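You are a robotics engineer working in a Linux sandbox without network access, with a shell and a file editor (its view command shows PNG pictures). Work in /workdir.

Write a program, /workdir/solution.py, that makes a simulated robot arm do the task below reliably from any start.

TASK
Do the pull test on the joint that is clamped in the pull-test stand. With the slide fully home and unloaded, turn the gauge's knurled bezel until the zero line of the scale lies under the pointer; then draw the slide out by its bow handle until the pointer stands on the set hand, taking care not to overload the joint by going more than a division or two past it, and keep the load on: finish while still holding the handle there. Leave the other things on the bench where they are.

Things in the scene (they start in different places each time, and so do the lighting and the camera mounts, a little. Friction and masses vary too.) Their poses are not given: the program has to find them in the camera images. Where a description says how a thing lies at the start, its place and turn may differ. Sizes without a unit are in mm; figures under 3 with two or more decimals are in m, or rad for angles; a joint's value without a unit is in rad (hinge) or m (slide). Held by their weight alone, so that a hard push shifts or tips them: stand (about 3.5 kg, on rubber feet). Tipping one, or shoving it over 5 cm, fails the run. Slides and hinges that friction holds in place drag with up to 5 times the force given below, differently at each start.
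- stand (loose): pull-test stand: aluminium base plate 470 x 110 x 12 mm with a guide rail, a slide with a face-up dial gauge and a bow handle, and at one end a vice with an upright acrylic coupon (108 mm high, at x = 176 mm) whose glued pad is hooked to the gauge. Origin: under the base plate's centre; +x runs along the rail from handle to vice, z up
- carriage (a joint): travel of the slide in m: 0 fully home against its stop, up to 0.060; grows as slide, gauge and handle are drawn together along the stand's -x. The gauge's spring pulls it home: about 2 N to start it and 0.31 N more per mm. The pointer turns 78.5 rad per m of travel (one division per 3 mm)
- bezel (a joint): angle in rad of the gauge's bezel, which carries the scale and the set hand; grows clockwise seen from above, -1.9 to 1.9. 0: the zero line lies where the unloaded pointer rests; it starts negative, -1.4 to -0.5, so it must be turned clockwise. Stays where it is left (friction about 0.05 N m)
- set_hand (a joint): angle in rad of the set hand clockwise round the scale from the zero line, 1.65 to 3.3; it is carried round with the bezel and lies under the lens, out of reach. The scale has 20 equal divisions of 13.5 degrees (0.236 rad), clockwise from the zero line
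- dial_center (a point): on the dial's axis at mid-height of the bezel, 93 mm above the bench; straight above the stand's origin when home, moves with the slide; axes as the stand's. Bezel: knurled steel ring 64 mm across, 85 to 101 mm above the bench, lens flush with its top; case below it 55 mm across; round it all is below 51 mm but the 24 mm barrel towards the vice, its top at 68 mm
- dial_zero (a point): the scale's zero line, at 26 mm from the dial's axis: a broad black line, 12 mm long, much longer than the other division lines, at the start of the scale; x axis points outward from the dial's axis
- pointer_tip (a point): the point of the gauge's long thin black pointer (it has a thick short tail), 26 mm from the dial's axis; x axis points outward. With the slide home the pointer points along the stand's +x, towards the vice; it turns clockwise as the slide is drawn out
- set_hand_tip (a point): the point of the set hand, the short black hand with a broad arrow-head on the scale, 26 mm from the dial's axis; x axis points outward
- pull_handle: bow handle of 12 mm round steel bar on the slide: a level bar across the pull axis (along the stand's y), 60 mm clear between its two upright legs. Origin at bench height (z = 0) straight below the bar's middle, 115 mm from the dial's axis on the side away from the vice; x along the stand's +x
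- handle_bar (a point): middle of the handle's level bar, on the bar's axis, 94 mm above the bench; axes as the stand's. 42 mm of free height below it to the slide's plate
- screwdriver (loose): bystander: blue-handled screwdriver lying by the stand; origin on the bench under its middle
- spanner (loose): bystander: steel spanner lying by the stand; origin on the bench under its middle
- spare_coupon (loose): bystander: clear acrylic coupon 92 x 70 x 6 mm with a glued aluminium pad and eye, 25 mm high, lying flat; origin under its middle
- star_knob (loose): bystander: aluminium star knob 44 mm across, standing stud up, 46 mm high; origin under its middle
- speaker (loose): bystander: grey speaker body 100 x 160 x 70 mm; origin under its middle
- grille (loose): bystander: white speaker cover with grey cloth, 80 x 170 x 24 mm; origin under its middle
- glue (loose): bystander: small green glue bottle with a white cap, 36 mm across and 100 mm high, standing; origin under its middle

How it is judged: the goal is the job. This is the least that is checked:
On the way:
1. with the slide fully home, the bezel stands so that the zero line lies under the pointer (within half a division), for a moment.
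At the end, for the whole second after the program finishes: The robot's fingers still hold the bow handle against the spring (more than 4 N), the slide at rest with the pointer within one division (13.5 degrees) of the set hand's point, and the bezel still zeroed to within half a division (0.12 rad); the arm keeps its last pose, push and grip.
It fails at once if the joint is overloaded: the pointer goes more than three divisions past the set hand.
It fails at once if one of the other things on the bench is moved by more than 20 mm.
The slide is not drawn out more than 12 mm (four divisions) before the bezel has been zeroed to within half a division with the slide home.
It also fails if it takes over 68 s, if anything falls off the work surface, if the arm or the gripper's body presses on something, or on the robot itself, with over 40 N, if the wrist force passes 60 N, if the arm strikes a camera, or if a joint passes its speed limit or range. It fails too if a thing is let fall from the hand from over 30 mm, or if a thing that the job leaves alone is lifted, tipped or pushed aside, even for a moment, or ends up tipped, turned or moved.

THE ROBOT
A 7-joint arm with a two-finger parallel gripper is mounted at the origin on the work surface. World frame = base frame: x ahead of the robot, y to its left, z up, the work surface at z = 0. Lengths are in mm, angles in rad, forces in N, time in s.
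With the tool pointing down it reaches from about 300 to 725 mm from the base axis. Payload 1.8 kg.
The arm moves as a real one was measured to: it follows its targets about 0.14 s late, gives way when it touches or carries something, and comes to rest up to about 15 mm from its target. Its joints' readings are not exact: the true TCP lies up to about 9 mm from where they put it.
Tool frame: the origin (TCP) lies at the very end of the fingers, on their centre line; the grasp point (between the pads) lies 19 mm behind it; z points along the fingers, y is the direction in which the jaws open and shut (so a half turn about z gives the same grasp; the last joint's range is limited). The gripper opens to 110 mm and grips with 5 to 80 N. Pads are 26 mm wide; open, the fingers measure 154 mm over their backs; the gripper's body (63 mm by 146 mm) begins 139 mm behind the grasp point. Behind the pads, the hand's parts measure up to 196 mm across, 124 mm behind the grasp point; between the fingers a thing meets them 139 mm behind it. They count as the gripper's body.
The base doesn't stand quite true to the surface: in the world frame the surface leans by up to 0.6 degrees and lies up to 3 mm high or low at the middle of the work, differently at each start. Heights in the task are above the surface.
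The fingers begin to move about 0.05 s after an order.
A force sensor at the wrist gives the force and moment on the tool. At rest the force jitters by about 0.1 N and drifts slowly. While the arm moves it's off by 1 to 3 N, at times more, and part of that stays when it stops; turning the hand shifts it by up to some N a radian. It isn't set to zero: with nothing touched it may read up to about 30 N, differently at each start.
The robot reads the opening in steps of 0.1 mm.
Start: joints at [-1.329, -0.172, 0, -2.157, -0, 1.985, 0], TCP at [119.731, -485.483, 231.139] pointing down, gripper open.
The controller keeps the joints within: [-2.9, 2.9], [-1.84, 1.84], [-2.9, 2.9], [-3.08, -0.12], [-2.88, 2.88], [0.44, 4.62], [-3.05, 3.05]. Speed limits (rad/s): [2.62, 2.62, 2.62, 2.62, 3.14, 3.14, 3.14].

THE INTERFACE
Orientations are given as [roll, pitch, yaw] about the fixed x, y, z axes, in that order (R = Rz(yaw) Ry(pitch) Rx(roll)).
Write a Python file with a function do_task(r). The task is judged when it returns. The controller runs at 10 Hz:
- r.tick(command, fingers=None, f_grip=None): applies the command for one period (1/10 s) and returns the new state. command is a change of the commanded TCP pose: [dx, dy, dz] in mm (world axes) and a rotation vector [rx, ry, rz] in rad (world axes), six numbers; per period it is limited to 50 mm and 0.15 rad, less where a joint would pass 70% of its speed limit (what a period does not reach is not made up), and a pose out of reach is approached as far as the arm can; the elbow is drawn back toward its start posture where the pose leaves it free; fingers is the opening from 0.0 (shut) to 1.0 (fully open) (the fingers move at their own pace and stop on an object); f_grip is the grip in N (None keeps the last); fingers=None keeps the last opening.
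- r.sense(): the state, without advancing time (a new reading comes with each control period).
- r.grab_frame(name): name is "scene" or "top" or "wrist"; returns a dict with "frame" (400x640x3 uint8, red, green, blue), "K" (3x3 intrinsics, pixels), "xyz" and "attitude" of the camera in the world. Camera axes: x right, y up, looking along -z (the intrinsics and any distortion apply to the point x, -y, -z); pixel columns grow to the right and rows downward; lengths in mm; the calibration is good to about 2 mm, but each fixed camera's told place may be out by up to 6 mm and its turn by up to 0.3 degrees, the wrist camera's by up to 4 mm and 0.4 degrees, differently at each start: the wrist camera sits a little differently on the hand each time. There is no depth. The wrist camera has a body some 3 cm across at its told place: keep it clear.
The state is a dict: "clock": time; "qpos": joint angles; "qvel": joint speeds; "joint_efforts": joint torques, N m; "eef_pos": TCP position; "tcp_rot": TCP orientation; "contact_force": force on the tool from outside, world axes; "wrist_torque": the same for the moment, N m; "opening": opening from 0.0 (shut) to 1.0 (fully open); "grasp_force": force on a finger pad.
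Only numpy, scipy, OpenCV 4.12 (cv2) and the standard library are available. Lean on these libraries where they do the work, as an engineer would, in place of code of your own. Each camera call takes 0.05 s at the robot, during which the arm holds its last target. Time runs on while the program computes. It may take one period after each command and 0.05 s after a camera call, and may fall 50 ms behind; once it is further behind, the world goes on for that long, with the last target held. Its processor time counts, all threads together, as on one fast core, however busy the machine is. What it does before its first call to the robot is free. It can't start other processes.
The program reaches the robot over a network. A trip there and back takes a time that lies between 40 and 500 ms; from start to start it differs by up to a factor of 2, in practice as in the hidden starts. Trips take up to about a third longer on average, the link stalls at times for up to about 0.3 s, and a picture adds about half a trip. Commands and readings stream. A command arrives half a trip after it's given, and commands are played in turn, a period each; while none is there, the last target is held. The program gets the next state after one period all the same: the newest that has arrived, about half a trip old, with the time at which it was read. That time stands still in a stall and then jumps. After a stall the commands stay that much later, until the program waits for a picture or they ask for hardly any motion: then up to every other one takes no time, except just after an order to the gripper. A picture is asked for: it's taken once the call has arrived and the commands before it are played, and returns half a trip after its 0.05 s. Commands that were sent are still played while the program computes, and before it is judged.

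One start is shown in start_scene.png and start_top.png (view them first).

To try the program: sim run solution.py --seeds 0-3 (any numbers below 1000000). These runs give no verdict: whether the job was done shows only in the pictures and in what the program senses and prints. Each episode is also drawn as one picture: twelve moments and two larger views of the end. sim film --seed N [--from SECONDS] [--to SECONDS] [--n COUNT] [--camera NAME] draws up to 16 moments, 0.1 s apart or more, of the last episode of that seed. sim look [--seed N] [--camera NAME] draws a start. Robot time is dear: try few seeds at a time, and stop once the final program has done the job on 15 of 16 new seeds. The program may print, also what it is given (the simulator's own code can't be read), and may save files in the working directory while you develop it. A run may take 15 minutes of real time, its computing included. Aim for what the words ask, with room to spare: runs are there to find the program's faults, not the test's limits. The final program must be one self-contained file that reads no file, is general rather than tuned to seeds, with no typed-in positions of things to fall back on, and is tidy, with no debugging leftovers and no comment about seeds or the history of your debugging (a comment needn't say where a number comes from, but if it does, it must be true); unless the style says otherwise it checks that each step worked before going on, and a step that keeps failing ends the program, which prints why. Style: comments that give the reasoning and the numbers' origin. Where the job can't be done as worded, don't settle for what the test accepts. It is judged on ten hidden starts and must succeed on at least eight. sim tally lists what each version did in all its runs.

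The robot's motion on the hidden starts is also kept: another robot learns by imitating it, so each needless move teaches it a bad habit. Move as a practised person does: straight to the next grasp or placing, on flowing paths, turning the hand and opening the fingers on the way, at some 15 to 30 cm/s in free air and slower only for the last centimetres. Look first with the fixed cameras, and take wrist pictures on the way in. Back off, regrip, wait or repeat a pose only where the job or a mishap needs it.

View /workdir/start_scene.png

View /workdir/start_top.png

```bash
cd /workdir; ls -la; sim --help; sim run --help; sim look --help; sim film --help; nproc; python3 -V
```

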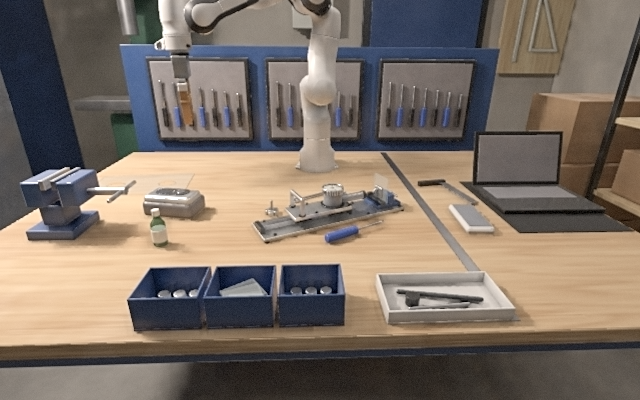

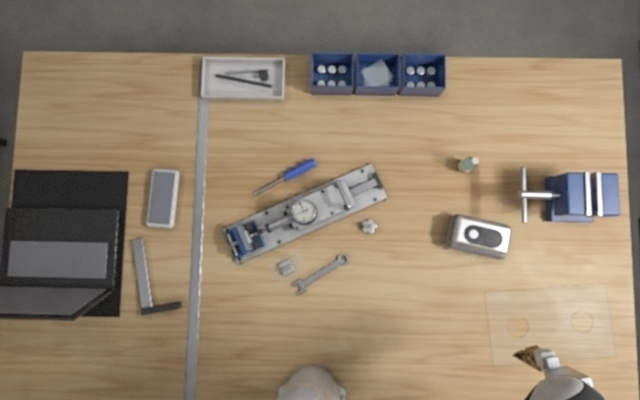

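```text
total 672
drwxr-xr-x  3 agent agent   4096 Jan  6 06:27 .
drwxr-xr-x 23 root  root    4096 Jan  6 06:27 ..
drwxr-xr-x  2 agent agent   4096 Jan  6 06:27 pics
-rw-r--r--  1 agent agent 365215 Jan  1  1970 start_scene.png
-rw-r--r--  1 agent agent 304713 Jan  1  1970 start_top.png
usage: sim [-h] {run,look,film,tally} ...

positional arguments:
  {run,look,film,tally}

options:
  -h, --help            show this help message and exit
usage: sim run [-h] [--seeds SEEDS] [--film] program

positional arguments:
  program

options:
  -h, --help     show this help message and exit
  --seeds SEEDS
  --film
usage: sim look [-h] [--seed SEED] [--camera CAMERA]

options:
  -h, --help       show this help message and exit
  --seed SEED
  --camera CAMERA
usage: sim film [-h] [--seed SEED] [--from START] [--to STOP] [--n N]
                [--camera CAMERA]

options:
  -h, --help       show this help message and exit
  --seed SEED
  --from START
  --to STOP
  --n N
  --camera CAMERA
4
Python 3.13.15
```

```bash
cd /workdir; for s in 0 1 2 3 4 5; do sim look --seed $s --camera top; done; sim look --seed 0 --camera wrist; sim look --seed 0; ls pics; sim tally
```

```text
picture: /workdir/pics/look_1.png
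picture: /workdir/pics/look_2.png
picture: /workdir/pics/look_3.png
picture: /workdir/pics/look_4.png
picture: /workdir/pics/look_5.png
picture: /workdir/pics/look_6.png
picture: /workdir/pics/look_7.png
picture: /workdir/pics/look_8.png
look_1.png
look_2.png
look_3.png
look_4.png
look_5.png
look_6.png
look_7.png
look_8.png
no runs yet
```

```bash
cd /workdir; python3 -c "
import cv2,numpy as np
I=[cv2.imread(f'pics/look_{i}.png') for i in range(1,9)]
print([i.shape for i in I])
cv2.imwrite('m.png',np.vstack([np.hstack(I[i:i+2]) for i in (0,2,4,6)]))"
```

View /workdir/m.png

```text
[(400, 640, 3), (400, 640, 3), (400, 640, 3), (400, 640, 3), (400, 640, 3), (400, 640, 3), (400, 640, 3), (400, 640, 3)]
```

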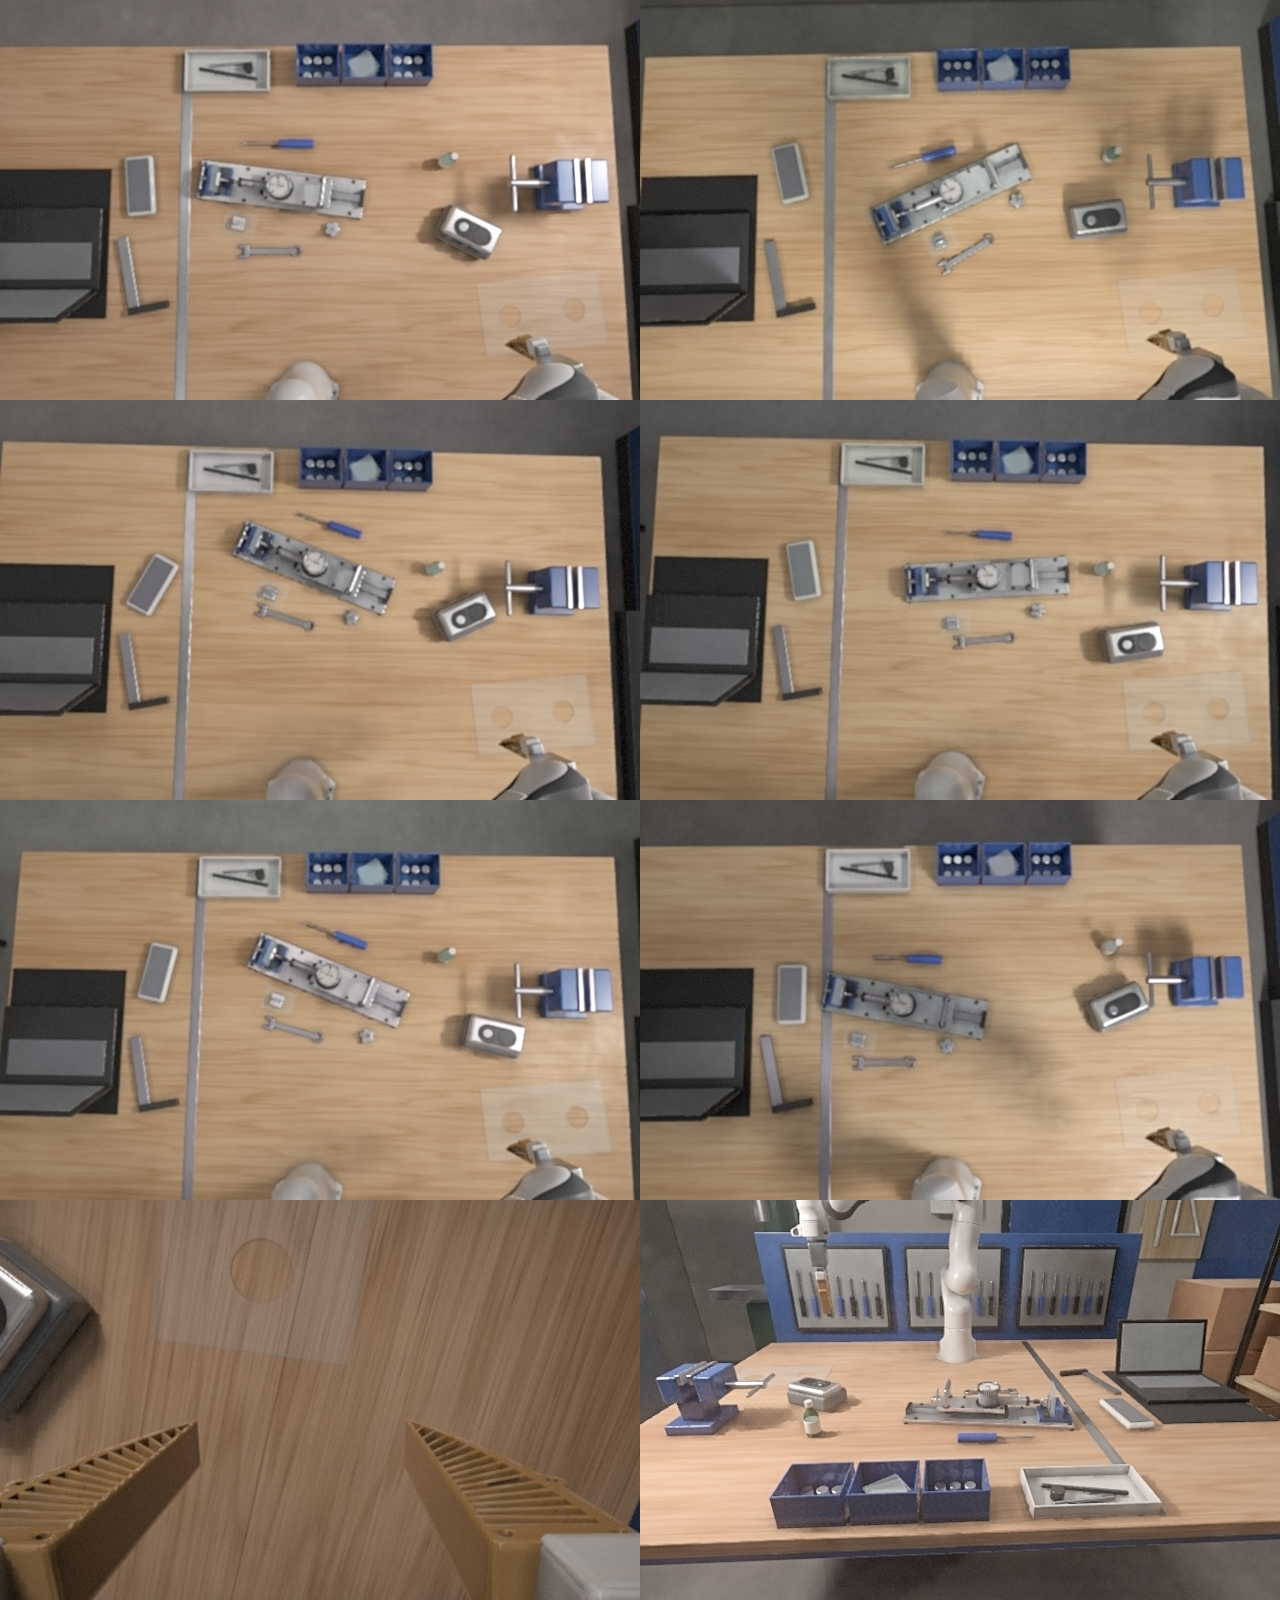

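```bash
cd /workdir; mkdir -p d; cat > probe0.py <<'E'
import numpy as np, pickle, time, os
def do_task(r):
    s=r.sense(); print(s)
    out={'s':s}
    for n in ('top','scene','wrist'):
        f=r.grab_frame(n); out[n]=f
        print(n,{k:v for k,v in f.items() if k!='frame'}, r.sense()['clock'])
    k=len([f for f in os.listdir('/workdir/d') if f.startswith('p0')])
    pickle.dump(out,open(f'/workdir/d/p0_{k}.pkl','wb'))
E
sim run probe0.py --seeds 0-1; ls d
```

```text
seed 0: ran (1.91 s)
  peaks (forces smoothed over 0.04 s; joint_speed as a share of its limit): {'wrist_N': 0.06, 'joint_speed': 0.0}
  printed:
    {'clock': 0.0, 'qpos': array([-1.32900458e+00, -1.72536644e-01,  1.70744984e-05, -2.15733175e+00,
           -3.32539347e-07,  1.98512914e+00,  8.36791784e-06]), 'qvel': array([-0.00354422, -0.00222256, -0.00324371, -0.00068149,  0.00185418,
            0.00551306,  0.00070439]), 'joint_efforts': array([-3.39380168e-02, -2.67814571e+01, -1.85302219e-01,  2.51300355e+01,
            7.24338297e-01,  2.65160459e+00, -2.17903894e-02]), 'eef_pos': array([ 119.70204388, -485.34363477,  231.25868181]), 'tcp_rot': array([ 3.14158942e+00, -3.34036060e-04, -1.32899600e+00]), 'contact_force': array([ 2.40748389,  4.57538373, -7.66046312]), 'wrist_torque': array([ 0.15441686, -0.0104078 ,  0.04095161]), 'grasp_force': 0.0, 'opening': 1.0004343891402716}
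    top {'K': array([[428.97275128,   0.        , 311.56169469],
           [  0.        , 428.97275128, 197.51282472],
           [  0.        ,   0.        ,   1.        ]]), 'xyz': array([ 419.4630555 ,  -24.76723245, 1223.32212561]), 'attitude': array([ 0.08926518,  0.0034792 , -1.57814438])} 0.15
    scene {'K': array([[352.54788138,   0.        , 322.22007006],
           [  0.        , 352.54788138, 189.82283654],
           [  0.        ,   0.        ,   1.        ]]), 'xyz': array([1443.06494951,  -63.91513425,  483.7319146 ]), 'attitude': array([ 1.16512137, -0.01210565,  1.51483743])} 0.3833
    wrist {'K': array([[428.23104548,   0.        , 329.38371455],
           [  0.        , 428.23104548, 198.69654701],
           [  0.        ,   0.        ,   1.        ]]), 'xyz': array([ 120.10568994, -554.89430613,  452.52103894]), 'attitude': array([-2.08899406e-01, -3.62163551e-04, -2.89948428e+00])} 0.5583
seed 1: ran (1.74 s)
  peaks (forces smoothed over 0.04 s; joint_speed as a share of its limit): {'wrist_N': 0.04, 'joint_speed': 0.0}
  printed:
    {'clock': 0.0, 'qpos': array([-1.32899910e+00, -1.72534472e-01,  8.88514856e-06, -2.15733714e+00,
            1.17656032e-06,  1.98514120e+00, -2.29410988e-06]), 'qvel': array([-3.24539131e-03,  9.46846832e-05,  4.05543549e-03,  3.34656288e-03,
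            2.18175297e-03,  2.99459172e-03,  1.69078101e-03]), 'joint_efforts': array([ 2.21016610e-01, -2.68943828e+01,  1.13985506e-01,  2.51080049e+01,
            7.42742694e-01,  2.64081843e+00, -2.19109384e-02]), 'eef_pos': array([ 119.70174809, -485.34543626,  231.25611096]), 'tcp_rot': array([ 3.14159220e+00, -3.38538588e-04, -1.32898852e+00]), 'contact_force': array([ 0.66703927, -4.39877974, -1.9763505 ]), 'wrist_torque': array([ 0.01193501, -0.01100268,  0.01656531]), 'grasp_force': 0.0, 'opening': 1.0004343891402716}
    top {'K': array([[428.97275128,   0.        , 311.56169469],
           [  0.        , 428.97275128, 197.51282472],
           [  0.        ,   0.        ,   1.        ]]), 'xyz': array([ 411.151956  ,   -7.02282046, 1243.1680296 ]), 'attitude': array([ 8.98312728e-02,  8.24762346e-04, -1.59125037e+00])} 0.1083
    scene {'K': array([[352.54788138,   0.        , 322.22007006],
           [  0.        , 352.54788138, 189.82283654],
           [  0.        ,   0.        ,   1.        ]]), 'xyz': array([1449.82469442,  -84.65095225,  436.86631452]), 'attitude': array([ 1.2030888 , -0.00612521,  1.48427158])} 0.2583
    wrist {'K': array([[428.23104548,   0.        , 329.38371455],
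           [  0.        , 428.23104548, 198.69654701],
           [  0.        ,   0.        ,   1.        ]]), 'xyz': array([ 120.1054179 , -554.89390663,  452.52017571]), 'attitude': array([-2.08898787e-01, -3.61970549e-04, -2.89948495e+00])} 0.4167
2 run
p0_0.pkl
p0_1.pkl
```

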